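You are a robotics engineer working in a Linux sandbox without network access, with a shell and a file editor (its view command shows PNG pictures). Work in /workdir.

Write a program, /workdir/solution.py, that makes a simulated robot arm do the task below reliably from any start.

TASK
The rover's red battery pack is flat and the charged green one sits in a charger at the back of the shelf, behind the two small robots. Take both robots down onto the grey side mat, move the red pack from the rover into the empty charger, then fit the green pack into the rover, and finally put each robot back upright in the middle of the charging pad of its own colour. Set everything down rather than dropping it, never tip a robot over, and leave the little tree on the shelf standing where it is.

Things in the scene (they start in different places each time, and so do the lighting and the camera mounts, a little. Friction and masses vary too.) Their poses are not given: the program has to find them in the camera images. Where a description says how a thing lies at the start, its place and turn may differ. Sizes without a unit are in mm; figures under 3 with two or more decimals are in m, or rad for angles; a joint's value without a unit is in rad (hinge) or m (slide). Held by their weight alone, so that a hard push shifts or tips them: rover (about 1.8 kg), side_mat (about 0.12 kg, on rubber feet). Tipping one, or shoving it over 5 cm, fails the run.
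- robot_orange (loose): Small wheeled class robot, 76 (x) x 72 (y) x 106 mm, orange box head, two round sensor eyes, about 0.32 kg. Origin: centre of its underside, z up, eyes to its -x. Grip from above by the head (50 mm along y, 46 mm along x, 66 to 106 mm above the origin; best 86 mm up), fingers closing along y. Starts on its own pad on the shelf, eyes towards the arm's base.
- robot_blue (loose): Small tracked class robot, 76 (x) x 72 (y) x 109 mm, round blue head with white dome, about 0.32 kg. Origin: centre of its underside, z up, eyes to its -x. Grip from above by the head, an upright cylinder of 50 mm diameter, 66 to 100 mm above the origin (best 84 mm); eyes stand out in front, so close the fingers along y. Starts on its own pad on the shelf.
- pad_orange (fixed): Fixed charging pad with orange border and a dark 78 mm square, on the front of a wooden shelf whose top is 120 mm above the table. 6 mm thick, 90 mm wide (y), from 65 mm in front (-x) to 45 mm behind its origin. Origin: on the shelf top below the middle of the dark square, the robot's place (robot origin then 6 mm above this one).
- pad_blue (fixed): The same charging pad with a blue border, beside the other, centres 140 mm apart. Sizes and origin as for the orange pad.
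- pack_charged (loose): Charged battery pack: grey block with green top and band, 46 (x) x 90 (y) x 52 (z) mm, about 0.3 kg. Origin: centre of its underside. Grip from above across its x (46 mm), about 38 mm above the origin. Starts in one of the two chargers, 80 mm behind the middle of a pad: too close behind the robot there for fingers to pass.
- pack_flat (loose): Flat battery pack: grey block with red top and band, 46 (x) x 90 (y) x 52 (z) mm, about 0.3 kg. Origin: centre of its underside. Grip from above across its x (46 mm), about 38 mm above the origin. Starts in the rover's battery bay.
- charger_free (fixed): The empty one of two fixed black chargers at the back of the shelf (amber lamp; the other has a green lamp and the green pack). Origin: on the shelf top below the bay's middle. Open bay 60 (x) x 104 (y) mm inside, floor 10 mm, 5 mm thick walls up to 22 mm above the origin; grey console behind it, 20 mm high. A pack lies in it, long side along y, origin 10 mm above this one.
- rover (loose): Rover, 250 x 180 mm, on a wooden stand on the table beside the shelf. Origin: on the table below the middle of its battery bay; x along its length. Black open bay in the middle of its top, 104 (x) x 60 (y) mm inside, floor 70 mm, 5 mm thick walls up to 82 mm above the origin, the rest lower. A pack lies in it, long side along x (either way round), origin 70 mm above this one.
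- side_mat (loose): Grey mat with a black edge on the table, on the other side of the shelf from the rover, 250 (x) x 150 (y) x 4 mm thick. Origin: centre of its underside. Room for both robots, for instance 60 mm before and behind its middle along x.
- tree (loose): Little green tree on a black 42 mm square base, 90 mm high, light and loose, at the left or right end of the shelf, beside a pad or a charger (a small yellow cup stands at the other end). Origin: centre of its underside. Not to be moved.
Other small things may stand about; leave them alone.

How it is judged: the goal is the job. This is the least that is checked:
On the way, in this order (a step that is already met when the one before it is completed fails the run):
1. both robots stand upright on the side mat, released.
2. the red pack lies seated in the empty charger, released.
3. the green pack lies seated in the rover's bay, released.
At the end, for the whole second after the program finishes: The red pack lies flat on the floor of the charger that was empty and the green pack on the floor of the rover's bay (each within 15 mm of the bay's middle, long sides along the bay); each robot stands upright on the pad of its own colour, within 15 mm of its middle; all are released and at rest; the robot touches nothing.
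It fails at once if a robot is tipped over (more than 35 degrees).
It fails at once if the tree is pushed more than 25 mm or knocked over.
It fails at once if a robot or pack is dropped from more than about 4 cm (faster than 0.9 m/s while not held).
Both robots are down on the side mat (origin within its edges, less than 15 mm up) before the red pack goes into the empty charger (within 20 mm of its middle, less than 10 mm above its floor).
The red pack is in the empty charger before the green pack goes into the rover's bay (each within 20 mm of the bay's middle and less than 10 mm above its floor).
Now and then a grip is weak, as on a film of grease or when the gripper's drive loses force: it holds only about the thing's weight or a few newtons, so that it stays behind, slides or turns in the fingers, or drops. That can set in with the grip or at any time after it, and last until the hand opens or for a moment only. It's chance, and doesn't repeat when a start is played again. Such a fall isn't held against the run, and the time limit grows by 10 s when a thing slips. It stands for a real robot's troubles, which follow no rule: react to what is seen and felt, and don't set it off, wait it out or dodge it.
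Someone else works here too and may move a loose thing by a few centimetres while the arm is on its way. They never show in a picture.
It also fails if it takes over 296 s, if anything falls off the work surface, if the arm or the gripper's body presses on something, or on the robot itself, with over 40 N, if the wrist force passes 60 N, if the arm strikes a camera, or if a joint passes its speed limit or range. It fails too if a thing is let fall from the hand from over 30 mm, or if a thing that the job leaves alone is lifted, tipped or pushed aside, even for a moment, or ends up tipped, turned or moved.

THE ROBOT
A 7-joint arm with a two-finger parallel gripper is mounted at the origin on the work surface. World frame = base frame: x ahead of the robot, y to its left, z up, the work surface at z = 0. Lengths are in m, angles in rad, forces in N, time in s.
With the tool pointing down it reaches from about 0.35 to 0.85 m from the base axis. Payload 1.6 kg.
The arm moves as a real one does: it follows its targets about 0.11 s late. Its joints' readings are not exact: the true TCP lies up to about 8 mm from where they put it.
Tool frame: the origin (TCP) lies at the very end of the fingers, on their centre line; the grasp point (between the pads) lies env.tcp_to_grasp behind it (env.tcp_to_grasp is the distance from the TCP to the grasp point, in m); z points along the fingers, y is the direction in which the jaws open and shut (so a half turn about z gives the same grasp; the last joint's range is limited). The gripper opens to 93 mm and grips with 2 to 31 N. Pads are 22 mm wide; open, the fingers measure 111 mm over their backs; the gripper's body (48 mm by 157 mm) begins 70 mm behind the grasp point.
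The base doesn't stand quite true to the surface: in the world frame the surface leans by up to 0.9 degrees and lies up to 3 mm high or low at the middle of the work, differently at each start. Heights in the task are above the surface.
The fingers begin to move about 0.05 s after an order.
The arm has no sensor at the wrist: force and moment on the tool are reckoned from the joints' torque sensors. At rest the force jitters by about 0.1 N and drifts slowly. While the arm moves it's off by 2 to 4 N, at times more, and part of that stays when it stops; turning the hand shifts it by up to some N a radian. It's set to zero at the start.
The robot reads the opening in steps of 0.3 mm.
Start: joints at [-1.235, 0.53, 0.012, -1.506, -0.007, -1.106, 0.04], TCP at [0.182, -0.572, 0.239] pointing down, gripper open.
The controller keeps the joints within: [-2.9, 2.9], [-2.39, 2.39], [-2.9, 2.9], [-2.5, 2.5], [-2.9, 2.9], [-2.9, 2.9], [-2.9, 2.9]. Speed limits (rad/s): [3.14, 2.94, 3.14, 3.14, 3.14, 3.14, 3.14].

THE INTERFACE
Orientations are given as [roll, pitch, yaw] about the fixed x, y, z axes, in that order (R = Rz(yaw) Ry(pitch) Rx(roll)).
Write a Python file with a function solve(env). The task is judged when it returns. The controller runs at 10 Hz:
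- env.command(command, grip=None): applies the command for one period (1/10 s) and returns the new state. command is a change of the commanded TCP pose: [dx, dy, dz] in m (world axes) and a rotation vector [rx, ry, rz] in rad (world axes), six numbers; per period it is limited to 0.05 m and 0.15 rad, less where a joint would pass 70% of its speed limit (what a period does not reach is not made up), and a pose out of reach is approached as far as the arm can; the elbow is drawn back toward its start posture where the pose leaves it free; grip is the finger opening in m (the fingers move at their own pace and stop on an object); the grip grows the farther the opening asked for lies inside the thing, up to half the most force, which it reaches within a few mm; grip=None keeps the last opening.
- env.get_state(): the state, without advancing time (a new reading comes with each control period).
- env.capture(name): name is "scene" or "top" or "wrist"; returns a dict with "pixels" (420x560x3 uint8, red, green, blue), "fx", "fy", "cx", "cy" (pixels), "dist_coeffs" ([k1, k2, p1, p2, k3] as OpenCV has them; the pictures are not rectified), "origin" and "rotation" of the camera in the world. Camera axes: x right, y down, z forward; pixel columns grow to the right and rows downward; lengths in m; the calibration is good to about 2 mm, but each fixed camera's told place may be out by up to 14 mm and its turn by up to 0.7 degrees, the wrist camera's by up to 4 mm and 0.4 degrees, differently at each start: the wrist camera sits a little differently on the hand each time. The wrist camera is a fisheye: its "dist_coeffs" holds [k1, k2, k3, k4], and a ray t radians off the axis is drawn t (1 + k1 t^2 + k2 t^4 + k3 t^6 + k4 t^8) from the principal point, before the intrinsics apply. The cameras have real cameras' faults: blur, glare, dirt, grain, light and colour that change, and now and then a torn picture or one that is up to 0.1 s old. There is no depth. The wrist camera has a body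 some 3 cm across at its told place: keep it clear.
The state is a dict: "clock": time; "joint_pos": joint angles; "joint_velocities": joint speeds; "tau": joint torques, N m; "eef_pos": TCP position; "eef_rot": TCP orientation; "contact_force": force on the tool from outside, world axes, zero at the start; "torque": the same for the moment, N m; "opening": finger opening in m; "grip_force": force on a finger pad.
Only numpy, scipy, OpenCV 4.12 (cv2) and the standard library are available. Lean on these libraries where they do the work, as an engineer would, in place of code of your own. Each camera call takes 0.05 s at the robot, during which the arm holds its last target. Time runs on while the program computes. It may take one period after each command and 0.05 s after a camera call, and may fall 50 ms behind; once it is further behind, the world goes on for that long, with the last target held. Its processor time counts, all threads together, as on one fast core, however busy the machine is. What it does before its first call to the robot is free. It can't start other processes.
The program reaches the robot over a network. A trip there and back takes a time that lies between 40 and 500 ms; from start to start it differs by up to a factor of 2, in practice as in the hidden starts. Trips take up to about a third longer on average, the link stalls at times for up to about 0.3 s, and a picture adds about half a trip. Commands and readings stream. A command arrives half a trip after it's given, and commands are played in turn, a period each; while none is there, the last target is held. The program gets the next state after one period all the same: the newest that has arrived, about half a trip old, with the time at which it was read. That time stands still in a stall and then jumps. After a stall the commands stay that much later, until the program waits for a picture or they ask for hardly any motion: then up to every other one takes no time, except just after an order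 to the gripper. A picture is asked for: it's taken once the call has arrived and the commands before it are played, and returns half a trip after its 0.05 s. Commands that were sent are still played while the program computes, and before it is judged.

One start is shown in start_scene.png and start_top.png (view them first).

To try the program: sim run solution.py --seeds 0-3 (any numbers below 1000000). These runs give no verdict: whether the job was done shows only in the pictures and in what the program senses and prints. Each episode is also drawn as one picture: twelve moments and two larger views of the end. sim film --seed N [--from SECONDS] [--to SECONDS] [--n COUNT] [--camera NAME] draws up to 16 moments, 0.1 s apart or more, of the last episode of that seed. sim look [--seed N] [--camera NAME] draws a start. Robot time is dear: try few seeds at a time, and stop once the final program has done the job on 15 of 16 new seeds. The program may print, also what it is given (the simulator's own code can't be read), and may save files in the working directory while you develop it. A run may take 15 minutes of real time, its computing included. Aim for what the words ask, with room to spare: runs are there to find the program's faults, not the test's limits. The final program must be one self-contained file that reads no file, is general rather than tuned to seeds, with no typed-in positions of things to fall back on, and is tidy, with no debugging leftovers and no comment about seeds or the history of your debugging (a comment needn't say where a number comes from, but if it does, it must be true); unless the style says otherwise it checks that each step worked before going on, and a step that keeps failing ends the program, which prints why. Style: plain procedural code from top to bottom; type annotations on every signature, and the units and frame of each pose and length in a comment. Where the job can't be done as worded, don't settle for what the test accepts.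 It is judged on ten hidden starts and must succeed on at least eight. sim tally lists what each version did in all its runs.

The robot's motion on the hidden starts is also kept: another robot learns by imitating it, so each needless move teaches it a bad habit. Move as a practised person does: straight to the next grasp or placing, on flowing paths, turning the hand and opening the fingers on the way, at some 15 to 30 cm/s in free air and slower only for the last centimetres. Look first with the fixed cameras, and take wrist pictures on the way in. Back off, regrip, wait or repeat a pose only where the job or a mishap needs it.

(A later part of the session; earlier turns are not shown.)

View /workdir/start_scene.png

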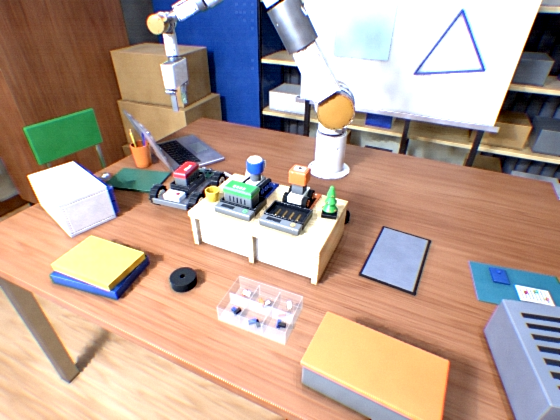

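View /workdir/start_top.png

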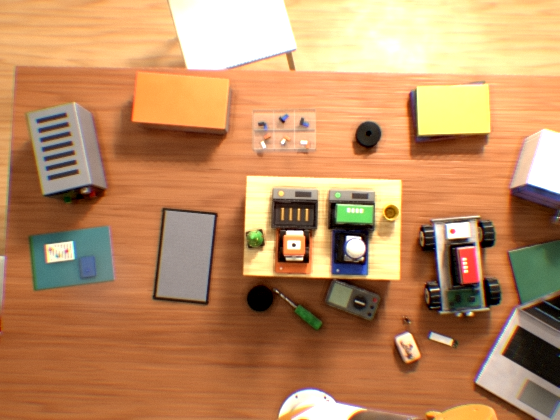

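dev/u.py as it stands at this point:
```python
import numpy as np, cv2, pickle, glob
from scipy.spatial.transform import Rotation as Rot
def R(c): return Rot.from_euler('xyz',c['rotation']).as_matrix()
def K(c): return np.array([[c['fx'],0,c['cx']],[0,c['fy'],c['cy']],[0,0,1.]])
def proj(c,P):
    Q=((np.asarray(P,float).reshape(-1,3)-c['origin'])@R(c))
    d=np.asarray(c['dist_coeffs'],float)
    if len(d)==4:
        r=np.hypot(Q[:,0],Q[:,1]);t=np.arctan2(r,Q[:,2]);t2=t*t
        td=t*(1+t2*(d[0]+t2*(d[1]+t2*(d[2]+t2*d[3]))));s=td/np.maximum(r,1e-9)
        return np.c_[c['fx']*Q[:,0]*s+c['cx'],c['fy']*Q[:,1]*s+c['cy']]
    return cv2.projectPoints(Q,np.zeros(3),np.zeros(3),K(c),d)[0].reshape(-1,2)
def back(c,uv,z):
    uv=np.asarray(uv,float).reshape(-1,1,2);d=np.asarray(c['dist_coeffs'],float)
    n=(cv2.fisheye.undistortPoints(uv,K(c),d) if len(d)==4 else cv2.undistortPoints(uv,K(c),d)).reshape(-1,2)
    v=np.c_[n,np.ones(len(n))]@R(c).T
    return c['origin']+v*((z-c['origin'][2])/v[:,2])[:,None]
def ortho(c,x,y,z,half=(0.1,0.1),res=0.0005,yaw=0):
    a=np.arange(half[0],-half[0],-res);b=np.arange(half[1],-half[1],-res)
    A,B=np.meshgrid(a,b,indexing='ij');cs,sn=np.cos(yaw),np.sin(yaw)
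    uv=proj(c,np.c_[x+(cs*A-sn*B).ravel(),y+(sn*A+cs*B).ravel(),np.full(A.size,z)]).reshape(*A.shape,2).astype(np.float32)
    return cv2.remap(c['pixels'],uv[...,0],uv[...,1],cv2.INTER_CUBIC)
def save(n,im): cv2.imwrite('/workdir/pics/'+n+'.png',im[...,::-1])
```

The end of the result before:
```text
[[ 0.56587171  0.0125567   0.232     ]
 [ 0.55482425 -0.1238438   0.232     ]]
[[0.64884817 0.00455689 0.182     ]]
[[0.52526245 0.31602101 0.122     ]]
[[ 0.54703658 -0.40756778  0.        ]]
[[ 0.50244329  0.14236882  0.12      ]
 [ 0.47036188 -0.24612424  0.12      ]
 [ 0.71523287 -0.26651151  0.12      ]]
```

```bash
cd /workdir; cat > dev/probe1.py <<'E'
import numpy as np, pickle, time
from scipy.spatial.transform import Rotation as Rot
def solve(env):
    s=env.get_state(); cur=np.r_[s['eef_pos'],s['eef_rot'][2]]
    log=[];shots=[]
    def go(p,grip=None):
        nonlocal cur
        p=np.array(p,float);d=p-cur
        n=int(max(np.linalg.norm(d[:3])/0.018,abs(d[3])/0.08,4))+1
        for i in range(1,n+1):
            f=lambda t:t*t*(3-2*t)
            e=d*(f(i/n)-f((i-1)/n))
            st=env.command([*e[:3],0,0,e[3]],grip); log.append((cur+d*f(i/n),st))
        cur=p
    def shot(tag,names=('wrist',)):
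        for k in range(2): log.append((cur,env.command([0]*6)))
        for n in names:
            t=env.get_state()['clock'];c=env.capture(n);s=env.get_state()
            shots.append((tag,n,c,s,cur.copy()))
            print(tag,n,round(t,2),round(s['clock'],2),np.round(1000*(s['eef_pos']-cur[:3]),1),np.round(s['eef_rot'],4),np.round(s['contact_force'],1),np.round(s['joint_pos'],2))
    y=-0.08
    shot('start',('wrist','top','scene'))
    go([0.3,-0.5,0.32,-0.8]);go([0.47,-0.40,0.2,y]);shot('mat')
    go([0.5,-0.3,0.32,y]);go([0.555,-0.124,0.29,y]);shot('orange')
    go([0.48,-0.118,0.27,y]);shot('orange2')
    go([0.49,0.018,0.27,y]);shot('blue2')
    go([0.566,0.0125,0.29,y]);shot('blue')
    go([0.648,0.005,0.27,y+1.57]);shot('green+')
    go([0.635,-0.135,0.27,y+1.57]);shot('free+')
    go([0.635,-0.135,0.27,y-1.57]);shot('free-')
    go([0.648,0.005,0.27,y-1.57]);shot('green-')
    go([0.525,0.316,0.28,0]);go([0.525,0.316,0.19,0]);shot('red')
    go([0.45,0.316,0.19,0]);shot('red2')
    go([0.525,0.316,0.19,1.57]);shot('red3')
    go([0.525,0.316,0.19,1.57],0.046);shot('red3c')
    pickle.dump((shots,log),open('/workdir/data/p1.pkl','wb'))
E
sim run dev/probe1.py --seeds 0; cd dev; python3 -c "
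from u import *
shots,log=pickle.load(open('../data/p1.pkl','rb'))
W=[s for s in shots if s[1]=='wrist']
for t,n,w,s,cur in W:
  Rt=Rot.from_euler('xyz',s['eef_rot']).as_matrix()
  print(t,np.round(1000*Rt.T@(w['origin']-s['eef_pos']),2),np.round(Rot.from_matrix(Rt.T@R(w)).as_euler('xyz',degrees=True),3))
im=[w[2]['pixels'] for w in W[1:13]]
for k in range(2): save('m%d'%k,np.vstack([np.hstack(im[6*k+3*i:6*k+3*i+3]) for i in range(2)]))
"
```

View /workdir/pics/m0.png

View /workdir/pics/m1.png

```text
seed 0: ran (36.63 s)
  peaks (forces smoothed over 0.04 s; joint_speed as a share of its limit): {'wrist_N': 1.54, 'joint_speed': 0.36}
  printed:
    start wrist 0.0 0.71 [ 0. -0.  0.] [-3.1415  0.     -1.262 ] [-0.1 -0.5 -0.1] [-1.23  0.53  0.01 -1.51 -0.01 -1.11  0.04]
    start top 0.71 1.5 [ 0. -0.  0.] [-3.1415  0.     -1.262 ] [ 0.2 -0.3 -0.1] [-1.23  0.53  0.01 -1.51 -0.01 -1.11  0.04]
    start scene 1.5 2.17 [ 0. -0.  0.] [-3.1415  0.     -1.262 ] [ 0.3 -0.1 -0.4] [-1.23  0.53  0.01 -1.51 -0.01 -1.11  0.04]
    mat wrist 4.56 5.52 [-0.3 -0.4  0.3] [ 3.141  -0.     -0.0804] [-7.4 -3.  -0.6] [-0.81  0.57  0.22 -1.55 -0.14 -1.04 -0.48]
    orange wrist 7.73 8.68 [-0.3 -0.6  0.1] [ 3.1413e+00  1.0000e-04 -8.1200e-02] [-7.7 -2.9 -0.5] [-0.29  0.41  0.15 -1.55 -0.06 -1.18 -0.04]
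    orange2 wrist 9.32 10.15 [ 0.2  0.1 -0.4] [-3.1415e+00  5.0000e-04 -7.9600e-02] [-5.6 -1.1  0.9] [-0.25  0.3   0.07 -1.77 -0.02 -1.07 -0.09]
    blue2 wrist 11.09 11.95 [-0.1 -0.9 -0. ] [ 3.1412 -0.     -0.0817] [-5.2 -2.4 -1.3] [ 0.01  0.3   0.08 -1.78 -0.03 -1.06  0.19]
    blue wrist 12.64 13.46 [-0.6 -0.2  0.6] [ 3.1413e+00 -6.0000e-04 -8.0100e-02] [-9.8 -1.6 -1. ] [ 0.    0.41  0.09 -1.55 -0.04 -1.18  0.17]
    green+ wrist 15.57 16.4 [-0.1 -0.1  0.2] [3.1415e+00 4.0000e-04 1.4900e+00] [ -7.  -10.6  -0.8] [-0.14  0.56  0.3  -1.37 -0.16 -1.24 -1.32]
    free+ wrist 17.46 18.26 [0.  0.4 0.2] [ 3.1413e+00 -1.0000e-04  1.4908e+00] [ -5.  -10.6  -1. ] [-0.3   0.57  0.2  -1.34 -0.11 -1.24 -1.58]
    free- wrist 22.34 23.32 [-0.  -0.1  0.3] [-3.1411e+00  2.0000e-04 -1.6502e+00] [ 1.1 -0.3 -0.6] [-0.05  0.65 -0.24 -1.24  0.16 -1.27  1.36]
    green- wrist 24.3 25.08 [ 0.1 -0.   0.6] [-3.1410e+00  2.0000e-04 -1.6499e+00] [ 1.5 -0.5 -2.1] [ 0.12  0.63 -0.14 -1.27  0.09 -1.25  1.62]
    red wrist 27.98 28.86 [-0.  -0.1  0.5] [-3.1415e+00 -8.0000e-04  0.0000e+00] [-7.9 -1.  -1. ] [ 0.47  0.58  0.16 -1.56 -0.1  -1.01  0.66]
    red2 wrist 29.6 30.53 [ 0.1 -0.3 -0.5] [ 3.141e+00  7.000e-04 -6.000e-04] [-6.2 -2.9  0. ] [ 0.58  0.48  0.1  -1.73 -0.06 -0.93  0.7 ]
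    red3 wrist 32.65 33.62 [-0.2 -0.   0.1] [3.1415e+00 2.0000e-04 1.5703e+00] [ -5.4 -10.   -1.6] [ 0.38  0.56  0.31 -1.6  -0.19 -1.01 -0.83]
    red3c wrist 34.33 35.04 [-0.  -0.1  0. ] [3.1415e+00 2.0000e-04 1.5699e+00] [ -4.3 -10.1  -0.4] [ 0.42  0.57  0.24 -1.58 -0.15 -1.01 -0.87]
seed 0 drawn, picture: /workdir/pics/film_2_0.png
1 run
start [  79.38    5.38 -152.33] [-1.6839e+01 -4.9000e-02  9.0079e+01]
mat [  79.47    5.09 -151.73] [-1.6893e+01 -8.6000e-02  9.0047e+01]
orange [  79.02    5.15 -151.56] [-1.6944e+01 -5.0000e-02  9.0049e+01]
orange2 [  79.08    5.45 -153.95] [-1.6697e+01 -1.4000e-02  9.0095e+01]
blue2 [  79.22    4.17 -152.5 ] [-1.6811e+01 -4.5000e-02  8.9884e+01]
blue [  80.3     4.5  -150.01] [-17.001  -0.093  90.016]
green+ [  79.09    5.51 -152.16] [-1.6825e+01 -6.0000e-02  9.0132e+01]
free+ [  78.63    5.41 -152.15] [-1.6828e+01 -5.8000e-02  9.0161e+01]
free- [  79.17    5.22 -152.15] [-1.6833e+01 -2.8000e-02  9.0047e+01]
green- [  78.41    5.03 -151.81] [-1.6847e+01 -3.7000e-02  8.9966e+01]
red [  79.35    5.59 -150.85] [-1.6993e+01  4.4000e-02  9.0079e+01]
red2 [  79.23    5.15 -153.08] [-1.6783e+01 -8.3000e-02  9.0054e+01]
red3 [  79.      5.72 -152.52] [-1.6822e+01 -2.2000e-02  9.0163e+01]
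red3c [  79.37    5.36 -152.33] [-1.6834e+01 -5.4000e-02  9.0074e+01]
```

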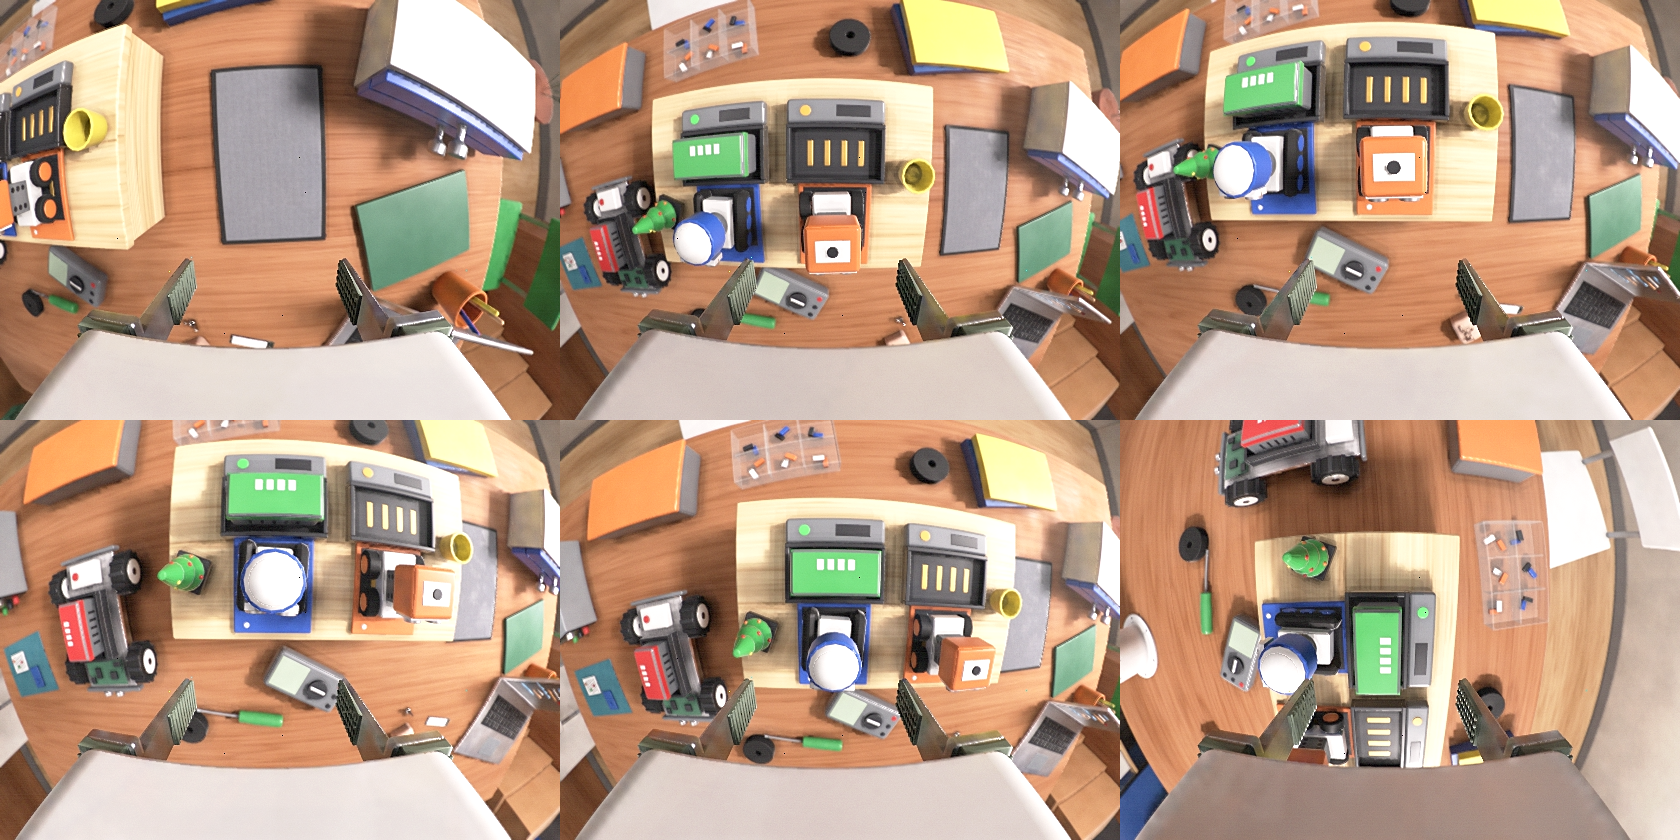

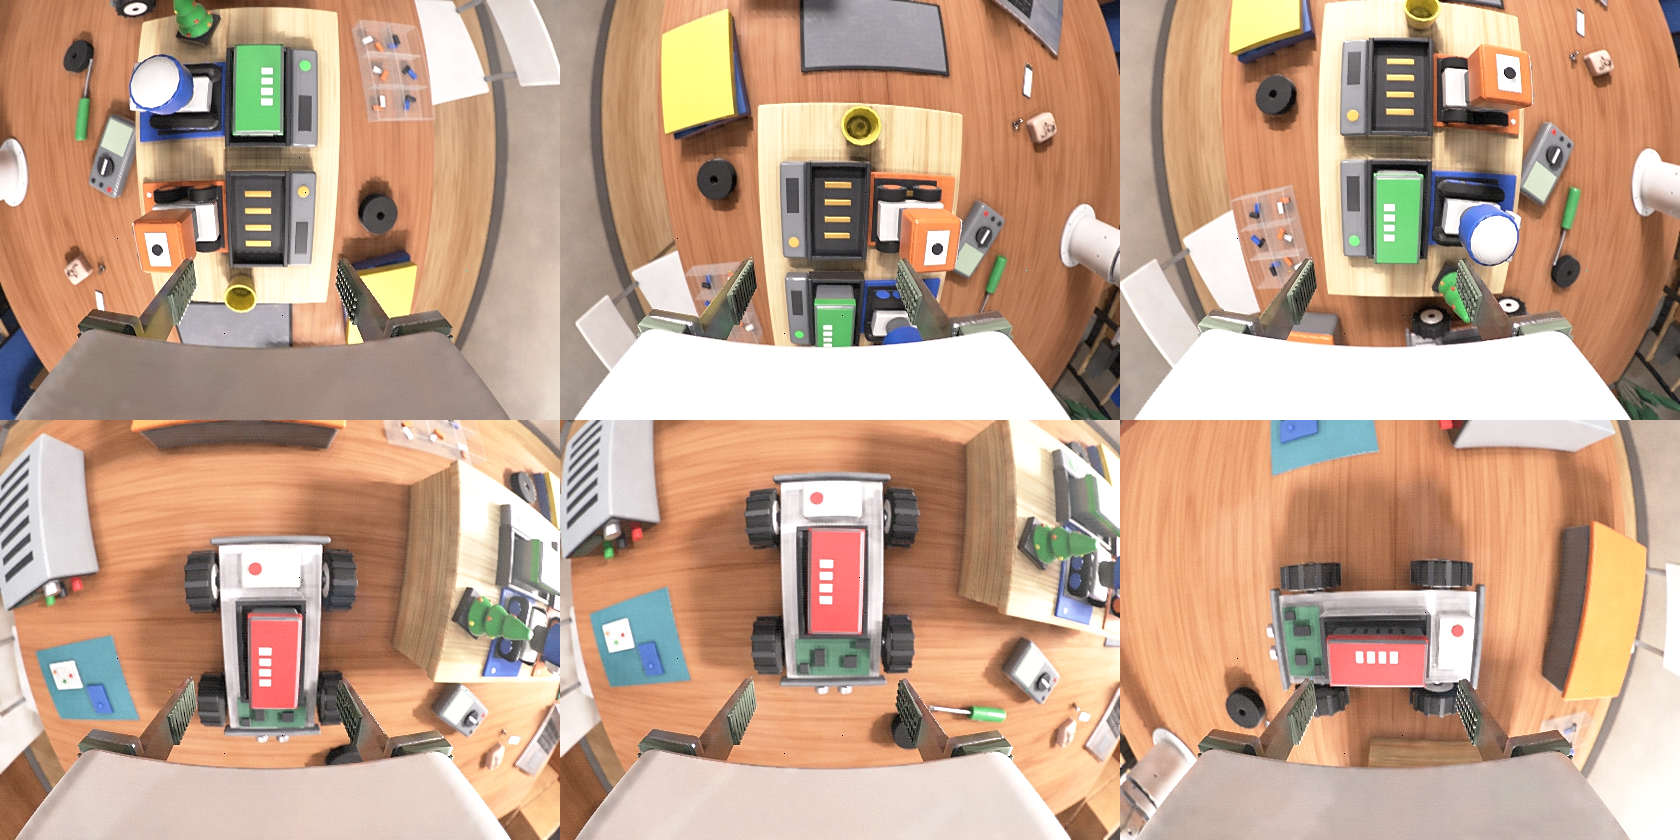

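```bash
cd /workdir/dev; python3 -c "
from u import *
shots,log=pickle.load(open('../data/p1.pkl','rb'))
W={s[0]:s[2] for s in shots if s[1]=='wrist'}
z=lambda t,x,y,w=200,h=200,f=4:cv2.resize(W[t]['pixels'][y:y+h,x:x+w],None,fx=f,fy=f,interpolation=cv2.INTER_CUBIC)
save('a',np.vstack([np.hstack([z('orange',180,85),z('blue',180,85)]),np.hstack([z('orange2',180,25),z('blue2',180,25)])]))
save('b',np.vstack([np.hstack([z('red',170,120),z('red2',170,70)]),np.hstack([z('free+',180,100),z('green-',180,100)])]))
save('c',np.vstack([z('mat',60,230,400,140),z('red3c',60,230,400,140),z('start',60,230,400,140)]))
for c,s in log[25:75]: print(round(s['clock'],2),np.round(c,3),np.round(s['eef_pos'],4),np.round(s['contact_force'],1))
"
```

View /workdir/pics/a.png

View /workdir/pics/b.png

View /workdir/pics/c.png

```text
4.56 [ 0.47 -0.4   0.2  -0.08] [ 0.425  -0.4259  0.2314] [-6.6 -1.3 -1.4]
5.64 [ 0.471 -0.397  0.204 -0.08 ] [ 0.4697 -0.4004  0.2003] [-7.5 -2.8 -0.7]
5.74 [ 0.474 -0.387  0.215 -0.08 ] [ 0.4697 -0.4003  0.2002] [-7.2 -3.  -0.4]
5.81 [ 0.478 -0.374  0.231 -0.08 ] [ 0.4697 -0.4003  0.2002] [-7.5 -2.3 -0.8]
5.91 [ 0.483 -0.358  0.25  -0.08 ] [ 0.4697 -0.4003  0.2001] [-7.2 -2.6 -0.6]
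6.05 [ 0.487 -0.342  0.27  -0.08 ] [ 0.4699 -0.4001  0.2   ] [-7.9 -2.5 -0.9]
6.15 [ 0.492 -0.326  0.289 -0.08 ] [ 0.4709 -0.3972  0.2014] [-6.3 -2.2 -1. ]
6.16 [ 0.496 -0.313  0.305 -0.08 ] [ 0.4709 -0.3968  0.2018] [-7.7 -2.3 -2.2]
6.26 [ 0.499 -0.303  0.316 -0.08 ] [ 0.4726 -0.3904  0.2097] [-7.  -2.5 -2.7]
6.44 [ 0.5  -0.3   0.32 -0.08] [ 0.4752 -0.3814  0.2217] [-7.1 -3.2 -2.9]
6.54 [ 0.501 -0.296  0.319 -0.08 ] [ 0.4786 -0.3684  0.2363] [-7.8 -2.5 -1.6]
6.57 [ 0.505 -0.285  0.317 -0.08 ] [ 0.48   -0.3645  0.2413] [-7.4 -2.8 -2.3]
6.67 [ 0.51  -0.268  0.315 -0.08 ] [ 0.4858 -0.3481  0.2625] [-7.5 -2.  -1.5]
6.81 [ 0.517 -0.247  0.311 -0.08 ] [ 0.4929 -0.3255  0.2905] [-7.3 -2.7 -1.6]
6.91 [ 0.524 -0.224  0.307 -0.08 ] [ 0.497  -0.3124  0.3063] [-7.7 -2.1 -0.9]
7.02 [ 0.531 -0.2    0.303 -0.08 ] [ 0.4999 -0.3032  0.3173] [-6.7 -3.  -1.9]
7.12 [ 0.538 -0.177  0.299 -0.08 ] [ 0.5007 -0.2995  0.3201] [-7.4 -1.7 -0.4]
7.22 [ 0.545 -0.156  0.295 -0.08 ] [ 0.5019 -0.2949  0.3192] [-7.2 -2.6 -0.6]
7.32 [ 0.55  -0.139  0.293 -0.08 ] [ 0.5053 -0.2834  0.316 ] [-7.5 -4.1 -0.3]
7.34 [ 0.554 -0.128  0.291 -0.08 ] [ 0.5065 -0.2794  0.3152] [-7.5 -4.  -0.6]
7.42 [ 0.555 -0.124  0.29  -0.08 ] [ 0.5107 -0.2656  0.313 ] [-8.6 -4.7 -0.8]
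7.52 [ 0.555 -0.124  0.29  -0.08 ] [ 0.5173 -0.2445  0.3099] [-6.7 -3.3 -0.7]
7.73 [ 0.555 -0.124  0.29  -0.08 ] [ 0.5332 -0.1935  0.3016] [-7.4 -2.1 -1. ]
8.72 [ 0.547 -0.123  0.288 -0.08 ] [ 0.5547 -0.1246  0.2901] [-7.5 -2.9 -0.2]
8.78 [ 0.529 -0.122  0.283 -0.08 ] [ 0.5547 -0.1245  0.2901] [-7.2 -2.8 -0.4]
8.88 [ 0.506 -0.12   0.277 -0.08 ] [ 0.5548 -0.1244  0.29  ] [-7.4 -2.4 -0.5]
9.08 [ 0.488 -0.119  0.272 -0.08 ] [ 0.5548 -0.1243  0.29  ] [-8.1 -3.3 -0.3]
9.18 [ 0.48  -0.118  0.27  -0.08 ] [ 0.5551 -0.1241  0.29  ] [-7.2 -2.8  0.6]
9.28 [ 0.48  -0.118  0.27  -0.08 ] [ 0.5513 -0.123   0.288 ] [-6.5 -1.9  0.8]
9.32 [ 0.48  -0.118  0.27  -0.08 ] [ 0.548  -0.123   0.2873] [-5.5 -1.6 -0.3]
10.25 [ 0.48  -0.112  0.27  -0.08 ] [ 0.4802 -0.1179  0.2696] [-5.8 -1.6  0.5]
10.38 [ 0.482 -0.097  0.27  -0.08 ] [ 0.4802 -0.1179  0.2696] [-5.8 -1.6  0.6]
10.47 [ 0.483 -0.075  0.27  -0.08 ] [ 0.4801 -0.118   0.2696] [-5.6 -1.1  0.2]
10.56 [ 0.485 -0.05   0.27  -0.08 ] [ 0.4801 -0.118   0.2698] [-6.2 -1.2  0.3]
10.66 [ 0.487 -0.025  0.27  -0.08 ] [ 0.4801 -0.118   0.2699] [-5.5 -2.   0.4]
10.78 [ 0.488 -0.003  0.27  -0.08 ] [ 0.4806 -0.1153  0.2703] [-7.  -3.   0.3]
10.88 [ 0.49   0.012  0.27  -0.08 ] [ 0.4814 -0.1049  0.2702] [-6.3 -3.1 -0.1]
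10.91 [ 0.49   0.018  0.27  -0.08 ] [ 0.4816 -0.1012  0.2702] [-6.4 -3.5 -1.4]
10.99 [ 0.49   0.018  0.27  -0.08 ] [ 0.4825 -0.0859  0.2702] [-6.2 -3.1 -1.4]
11.09 [ 0.49   0.018  0.27  -0.08 ] [ 0.4842 -0.0625  0.2703] [-7.3 -2.8 -0.2]
12.05 [ 0.498  0.017  0.272 -0.08 ] [0.4899 0.0173 0.27  ] [-5.9 -2.9 -1.8]
12.12 [ 0.517  0.016  0.277 -0.08 ] [0.4899 0.0174 0.27  ] [-5.6 -2.7 -1.4]
12.22 [ 0.539  0.014  0.283 -0.08 ] [0.4899 0.0175 0.27  ] [-5.9 -2.4 -1.6]
12.33 [ 0.558  0.013  0.288 -0.08 ] [0.4899 0.0176 0.27  ] [-6.5 -1.9 -1. ]
12.43 [ 0.566  0.012  0.29  -0.08 ] [0.4899 0.0178 0.27  ] [-6.8 -2.1 -1.3]
12.54 [ 0.566  0.012  0.29  -0.08 ] [0.4899 0.0179 0.27  ] [-6.3 -2.2 -1.1]
12.64 [ 0.566  0.012  0.29  -0.08 ] [0.4921 0.018  0.2712] [-8.2 -1.9 -1. ]
13.57 [ 0.567  0.012  0.29  -0.069] [0.5656 0.0123 0.2908] [-9.4 -1.6 -1. ]
13.67 [ 0.568  0.012  0.289 -0.036] [0.5658 0.0123 0.2907] [-8.6 -2.2 -1.1]
13.78 [0.571 0.012 0.289 0.015] [0.5658 0.0124 0.2903] [-7.4 -2.  -1.3]
```

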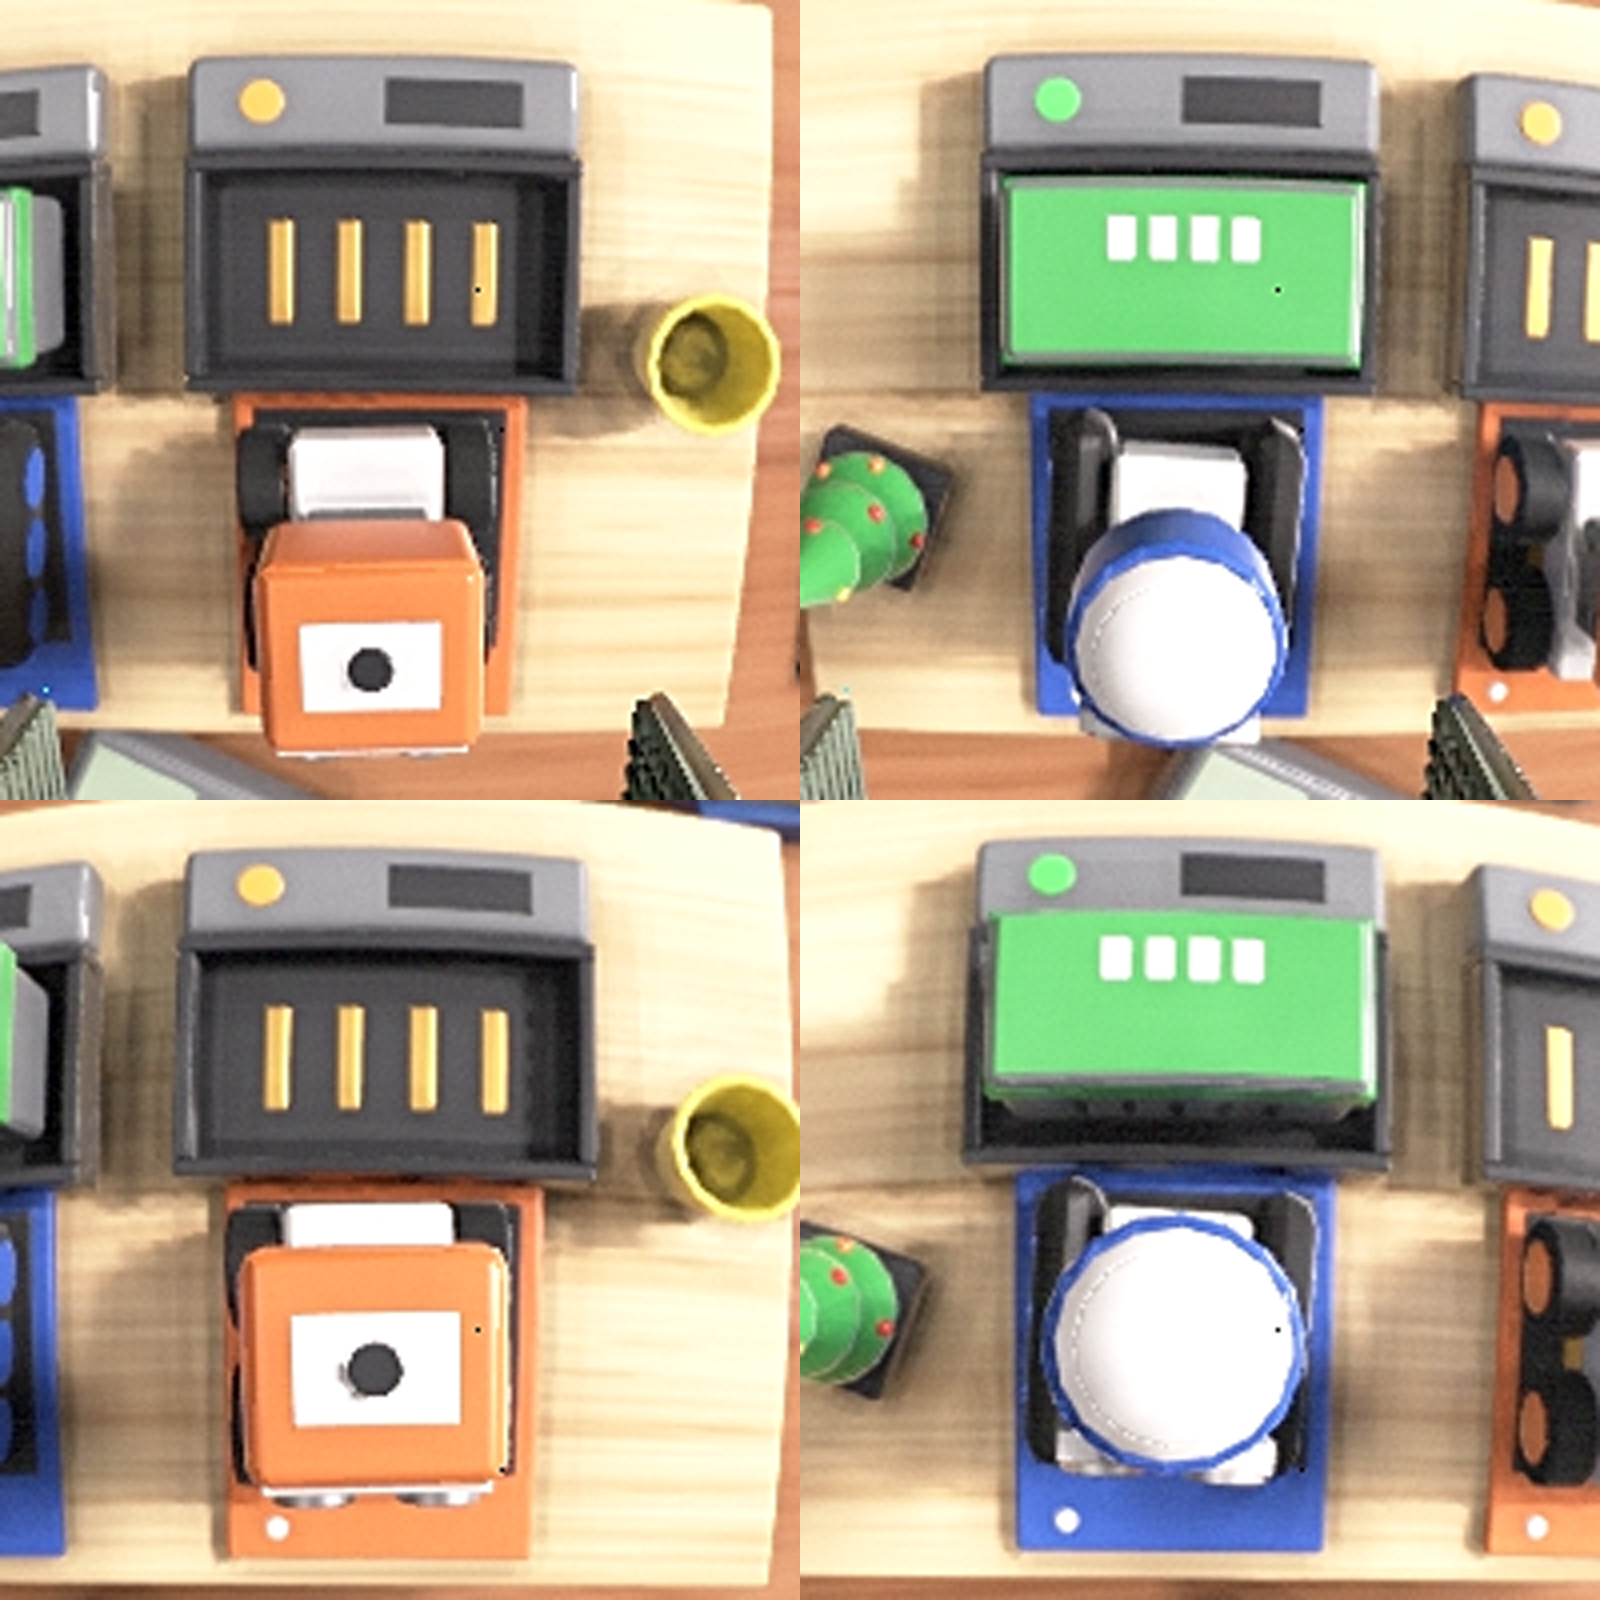

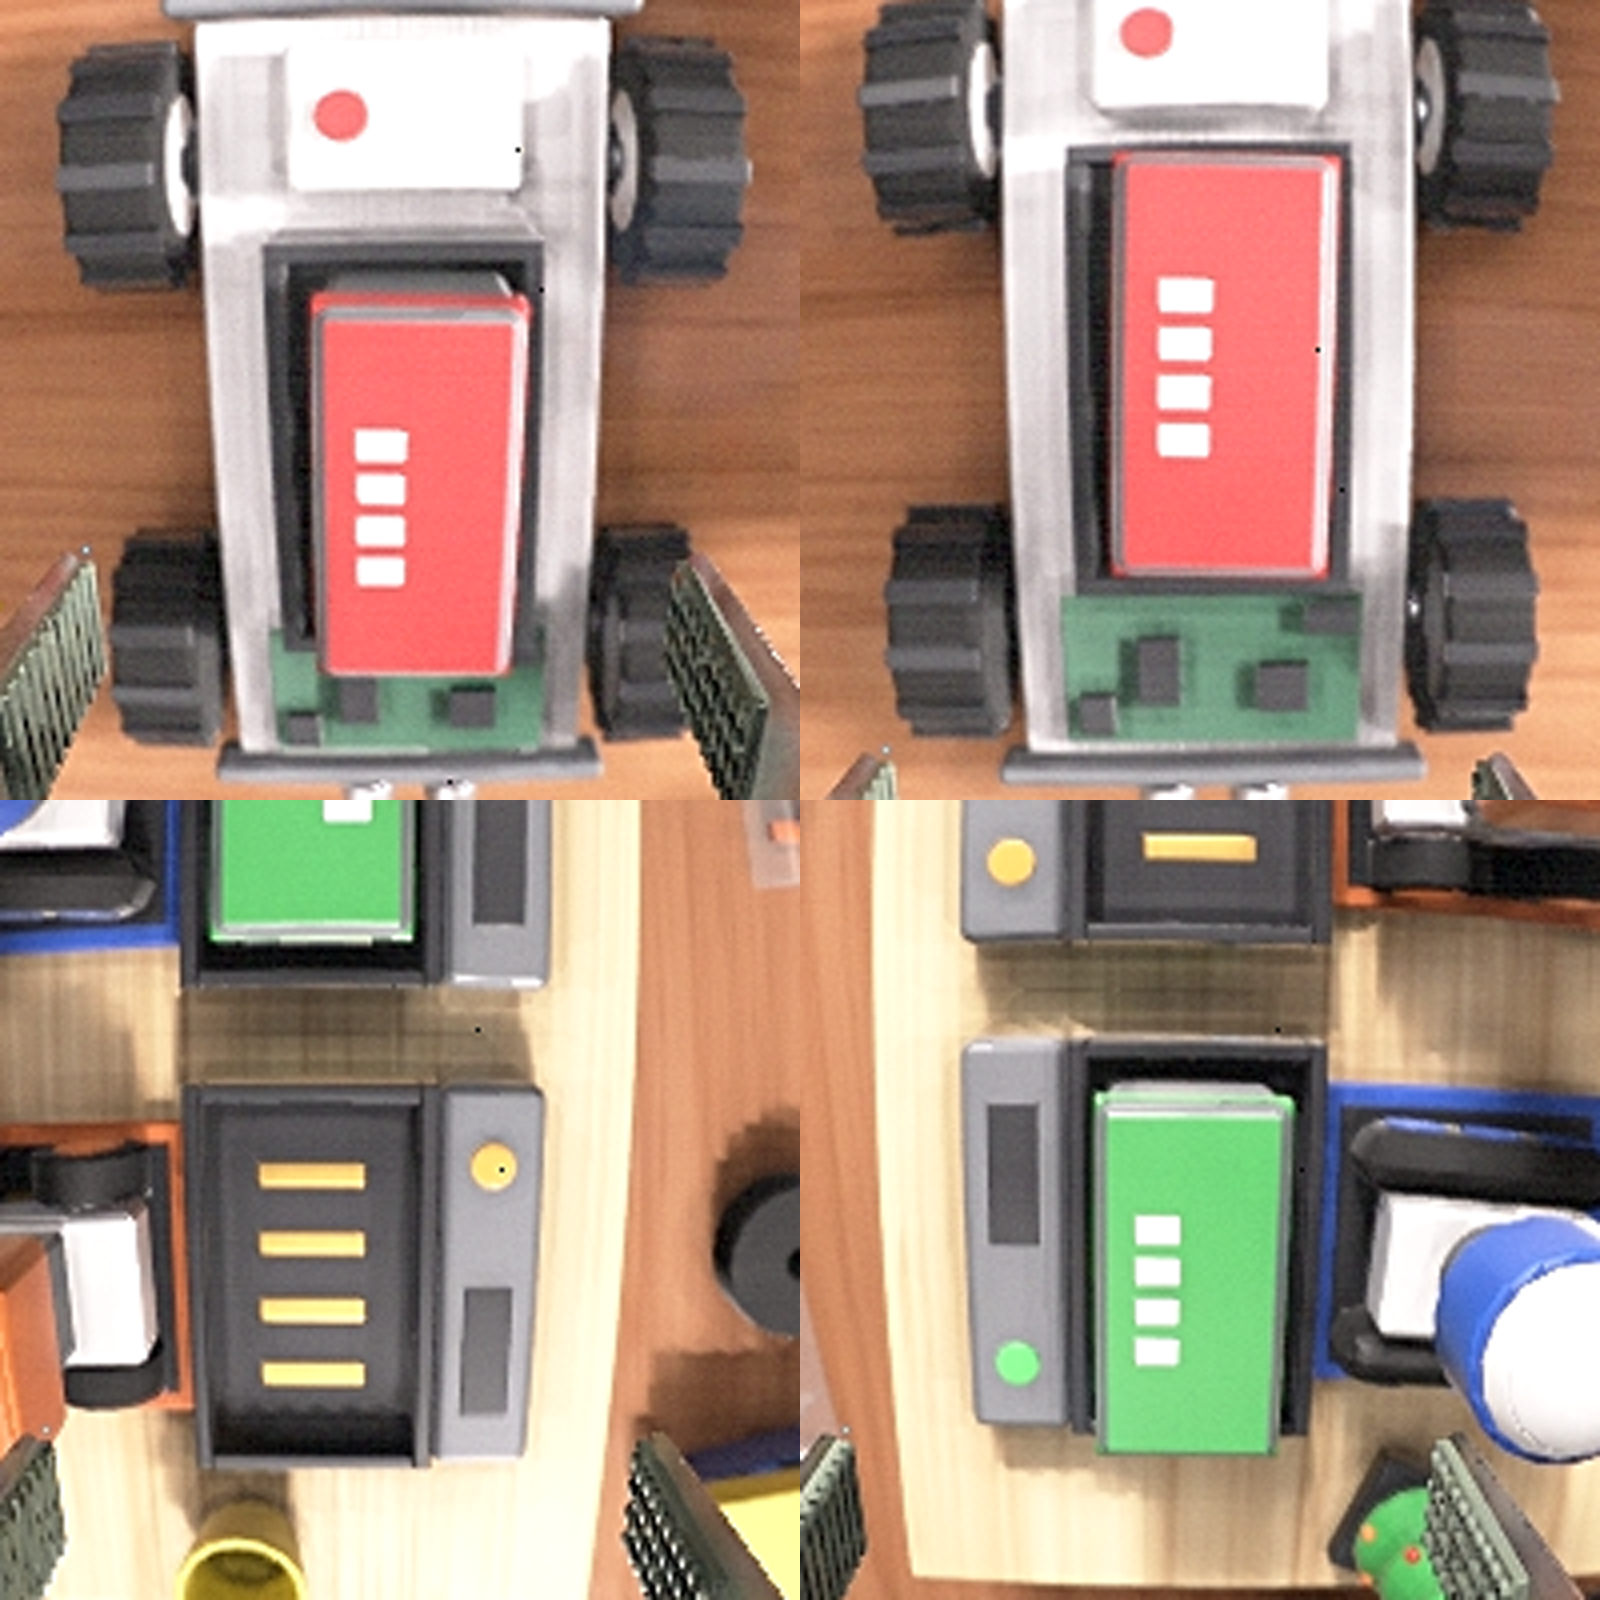

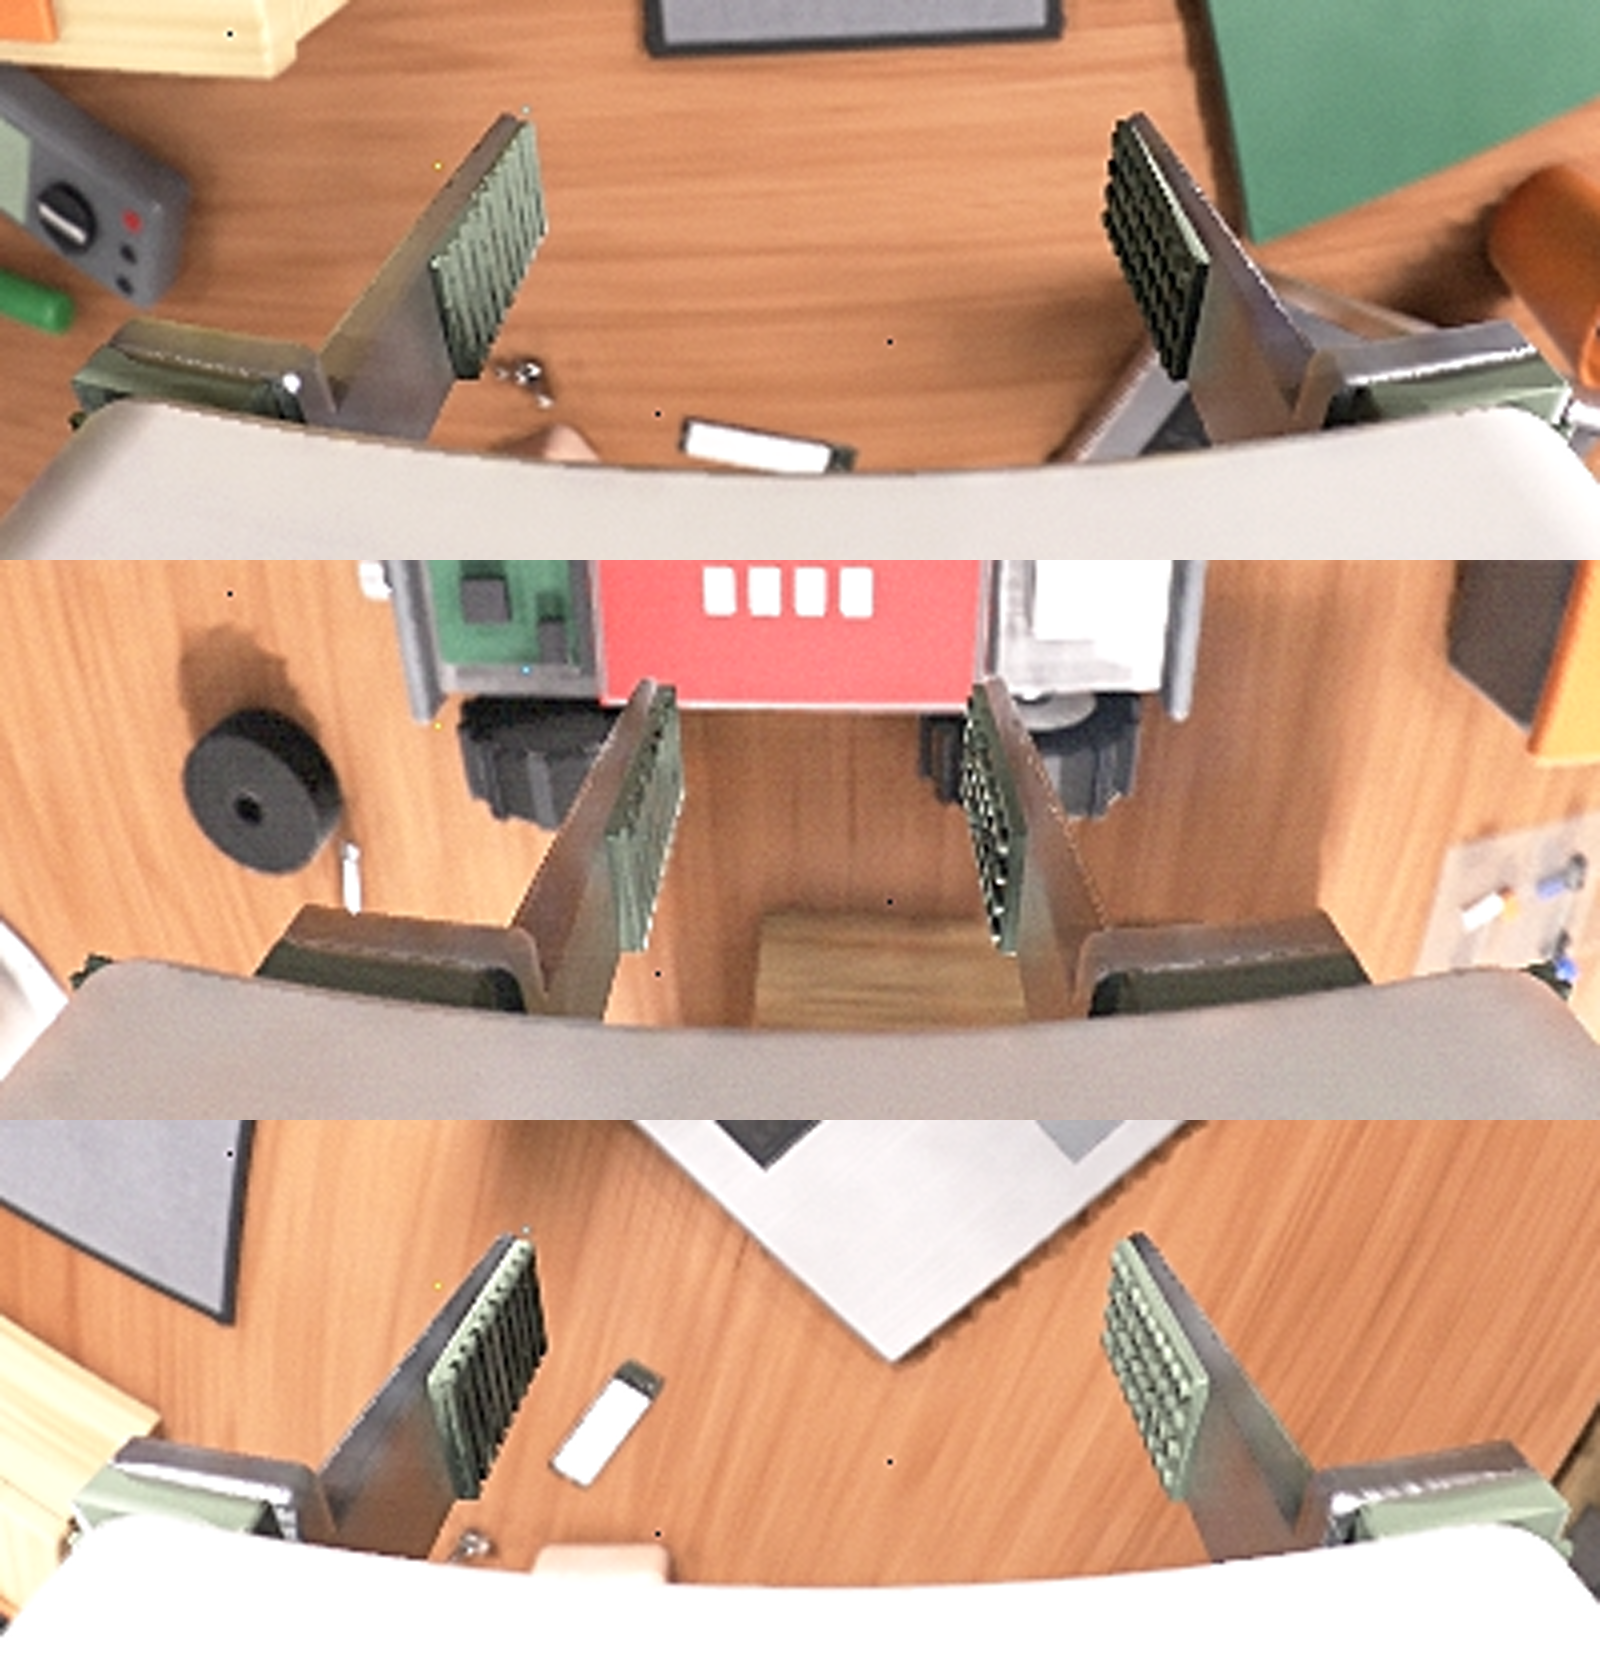

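```bash
cd /workdir/dev; cat >> u.py <<'E'
def grid(c,x,y,z,yaw,half,res=0.00025,step=0.01):
    im=ortho(c,x,y,z,half,res,yaw).copy();o=im.copy()
    for k in range(-30,31):
        v=k*step
        r=int(round((half[0]-v)/res));q=int(round((half[1]-v)/res))
        col=(0,255,255) if k%5==0 else (0,120,255)
        cv2.line(o,(0,r),(im.shape[1],r),col,1);cv2.line(o,(q,0),(q,im.shape[0]),col,1)
    im=cv2.addWeighted(im,.65,o,.35,0)
    for k in range(-30,31,2):
        v=k*step
        cv2.putText(im,str(k*10),(0,int((half[0]-v)/res)+4),0,.4,(0,0,0));cv2.putText(im,str(k*10),(int((half[1]-v)/res)-10,10),0,.4,(0,0,0))
    return im
E
python3 -c "
from u import *
from scipy.optimize import least_squares
shots,log=pickle.load(open('../data/p1.pkl','rb'))
W={s[0]:s[2] for s in shots if s[1]=='wrist'}
def tri(obs):
  f=lambda p:np.concatenate([proj(W[t],p)[0]-(np.array(o)+(np.array(uv)+.5)/4-.5) for t,o,uv in obs])
  r=least_squares(f,[.5,0,.1]);return np.round(r.x*1000,1),np.round(r.fun,1)
print('amber',tri([('orange',(180,85),(262,101)),('orange2',(180,25),(261,86)),('blue',(180,85),(740,122)),('blue2',(180,25),(752,109))]))
print('amber+-',tri([('free+',(180,100),(493,366)),('green-',(180,100),(211,61))]))
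print('green',tri([('blue',(180,85),(258,100)),('blue2',(180,25),(251,74))]))
print('button',tri([('orange',(180,85),(369,669)),('orange2',(180,25),(375,569))]))
print('label',tri([('orange',(180,85),(300,625)),('orange2',(180,25),(291,514))]),tri([('orange',(180,85),(441,709)),('orange2',(180,25),(459,622))]))
print('gold',tri([('orange',(180,85),(282,272)),('orange2',(180,25),(278,258))]),tri([('orange',(180,85),(485,273)),('orange2',(180,25),(494,262))]))
print('mark',tri([('blue',(180,85),(321,237)),('blue2',(180,25),(316,157))]))
print('bluebody',tri([('blue',(180,85),(380,446)),('blue2',(180,25),(380,409))]))
print('orbody',tri([('orange',(180,85),(367,427)),('orange2',(180,25),(368,404))]))
print('rdot',tri([('red',(170,120),(341,115)),('red2',(170,70),(347,32))]))
print('rmark',tri([('red',(170,120),(381,445)),('red2',(170,70),(385,295))]))
print('bay',tri([('red',(170,120),(264,243)),('red2',(170,70),(265,146))]),tri([('red',(170,120),(544,241)),('red2',(170,70),(552,144))]))
print('wbox',tri([('red',(170,120),(520,188)),('red2',(170,70),(526,108))]))
print('pcb',tri([('red',(170,120),(275,745)),('red2',(170,70),(271,738))]))
print('chip',tri([('red',(170,120),(472,710)),('red2',(170,70),(481,688))]))
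print('bumper',tri([('red',(170,120),(220,768)),('red2',(170,70),(203,766))]))
print('deck',tri([('red',(170,120),(243,748)),('red2',(170,70),(229,748))]))
print('wheel',tri([('red',(170,120),(60,172)),('red2',(170,70),(61,92))]))
"
```

```text
amber (array([ 673.8, -109.6,  142. ]), array([ 0.3,  0.3, -0.1, -0.1,  0.3,  0.1, -0.5, -0.3]))
amber+- (array([ 672.3, -104.3,  172.7]), array([-0.5, -0.3, -0.5, -0.3]))
green (array([686.2,  29.2, 143.3]), array([ 0.2, -0. , -0.2,  0. ]))
button (array([ 542.1, -129.1,  234.5]), array([ 0.5,  0. , -0.4, -0. ]))
label (array([ 553.4, -115.1,  234.2]), array([ 0.2, -0. , -0.2,  0. ])) (array([ 531.4, -143.7,  234.7]), array([ 0.2,  0. , -0.1, -0. ]))
gold (array([ 623.9, -109.7,  129.7]), array([ 0.1, -0. , -0.1,  0. ])) (array([ 618.8, -169.6,  127.2]), array([ 0.,  0., -0., -0.]))
mark (array([645.1,  12.8, 184.5]), array([ 0.4, -0. , -0.4,  0. ]))
bluebody (array([585.7,   2.8, 152.4]), array([ 0.5, -0. , -0.4,  0. ]))
orbody (array([ 578.2, -131. ,  146.5]), array([-0., -0.,  0.,  0.]))
rdot (array([598.9, 326.6,  75.8]), array([ 0.4, -0. , -0.4, -0. ]))
rmark (array([529.6, 315.8, 126.9]), array([ 0.4, -0. , -0.4, -0. ]))
bay (array([567.7, 345.8,  84.3]), array([ 0.2, -0. , -0.2, -0. ])) (array([568. , 276.2,  84.3]), array([ 0.4,  0. , -0.4,  0. ]))
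wbox (array([579.8, 280.9,  69.3]), array([ 0.3,  0. , -0.3,  0. ]))
pcb (array([403. , 352.6,  60.8]), array([ 0.9, -0.1, -0.8,  0. ]))
chip (array([421.4, 290.6,  67.1]), array([ 0.,  0., -0., -0.]))
bumper (array([395.3, 372.1,  64.5]), array([ 0.1, -0. , -0.1,  0. ]))
deck (array([396.8, 365.6,  54.7]), array([ 0.1, -0. , -0. ,  0. ]))
wheel (array([587.1, 399.9,  79.6]), array([ 0.1, -0. , -0.1, -0. ]))
```

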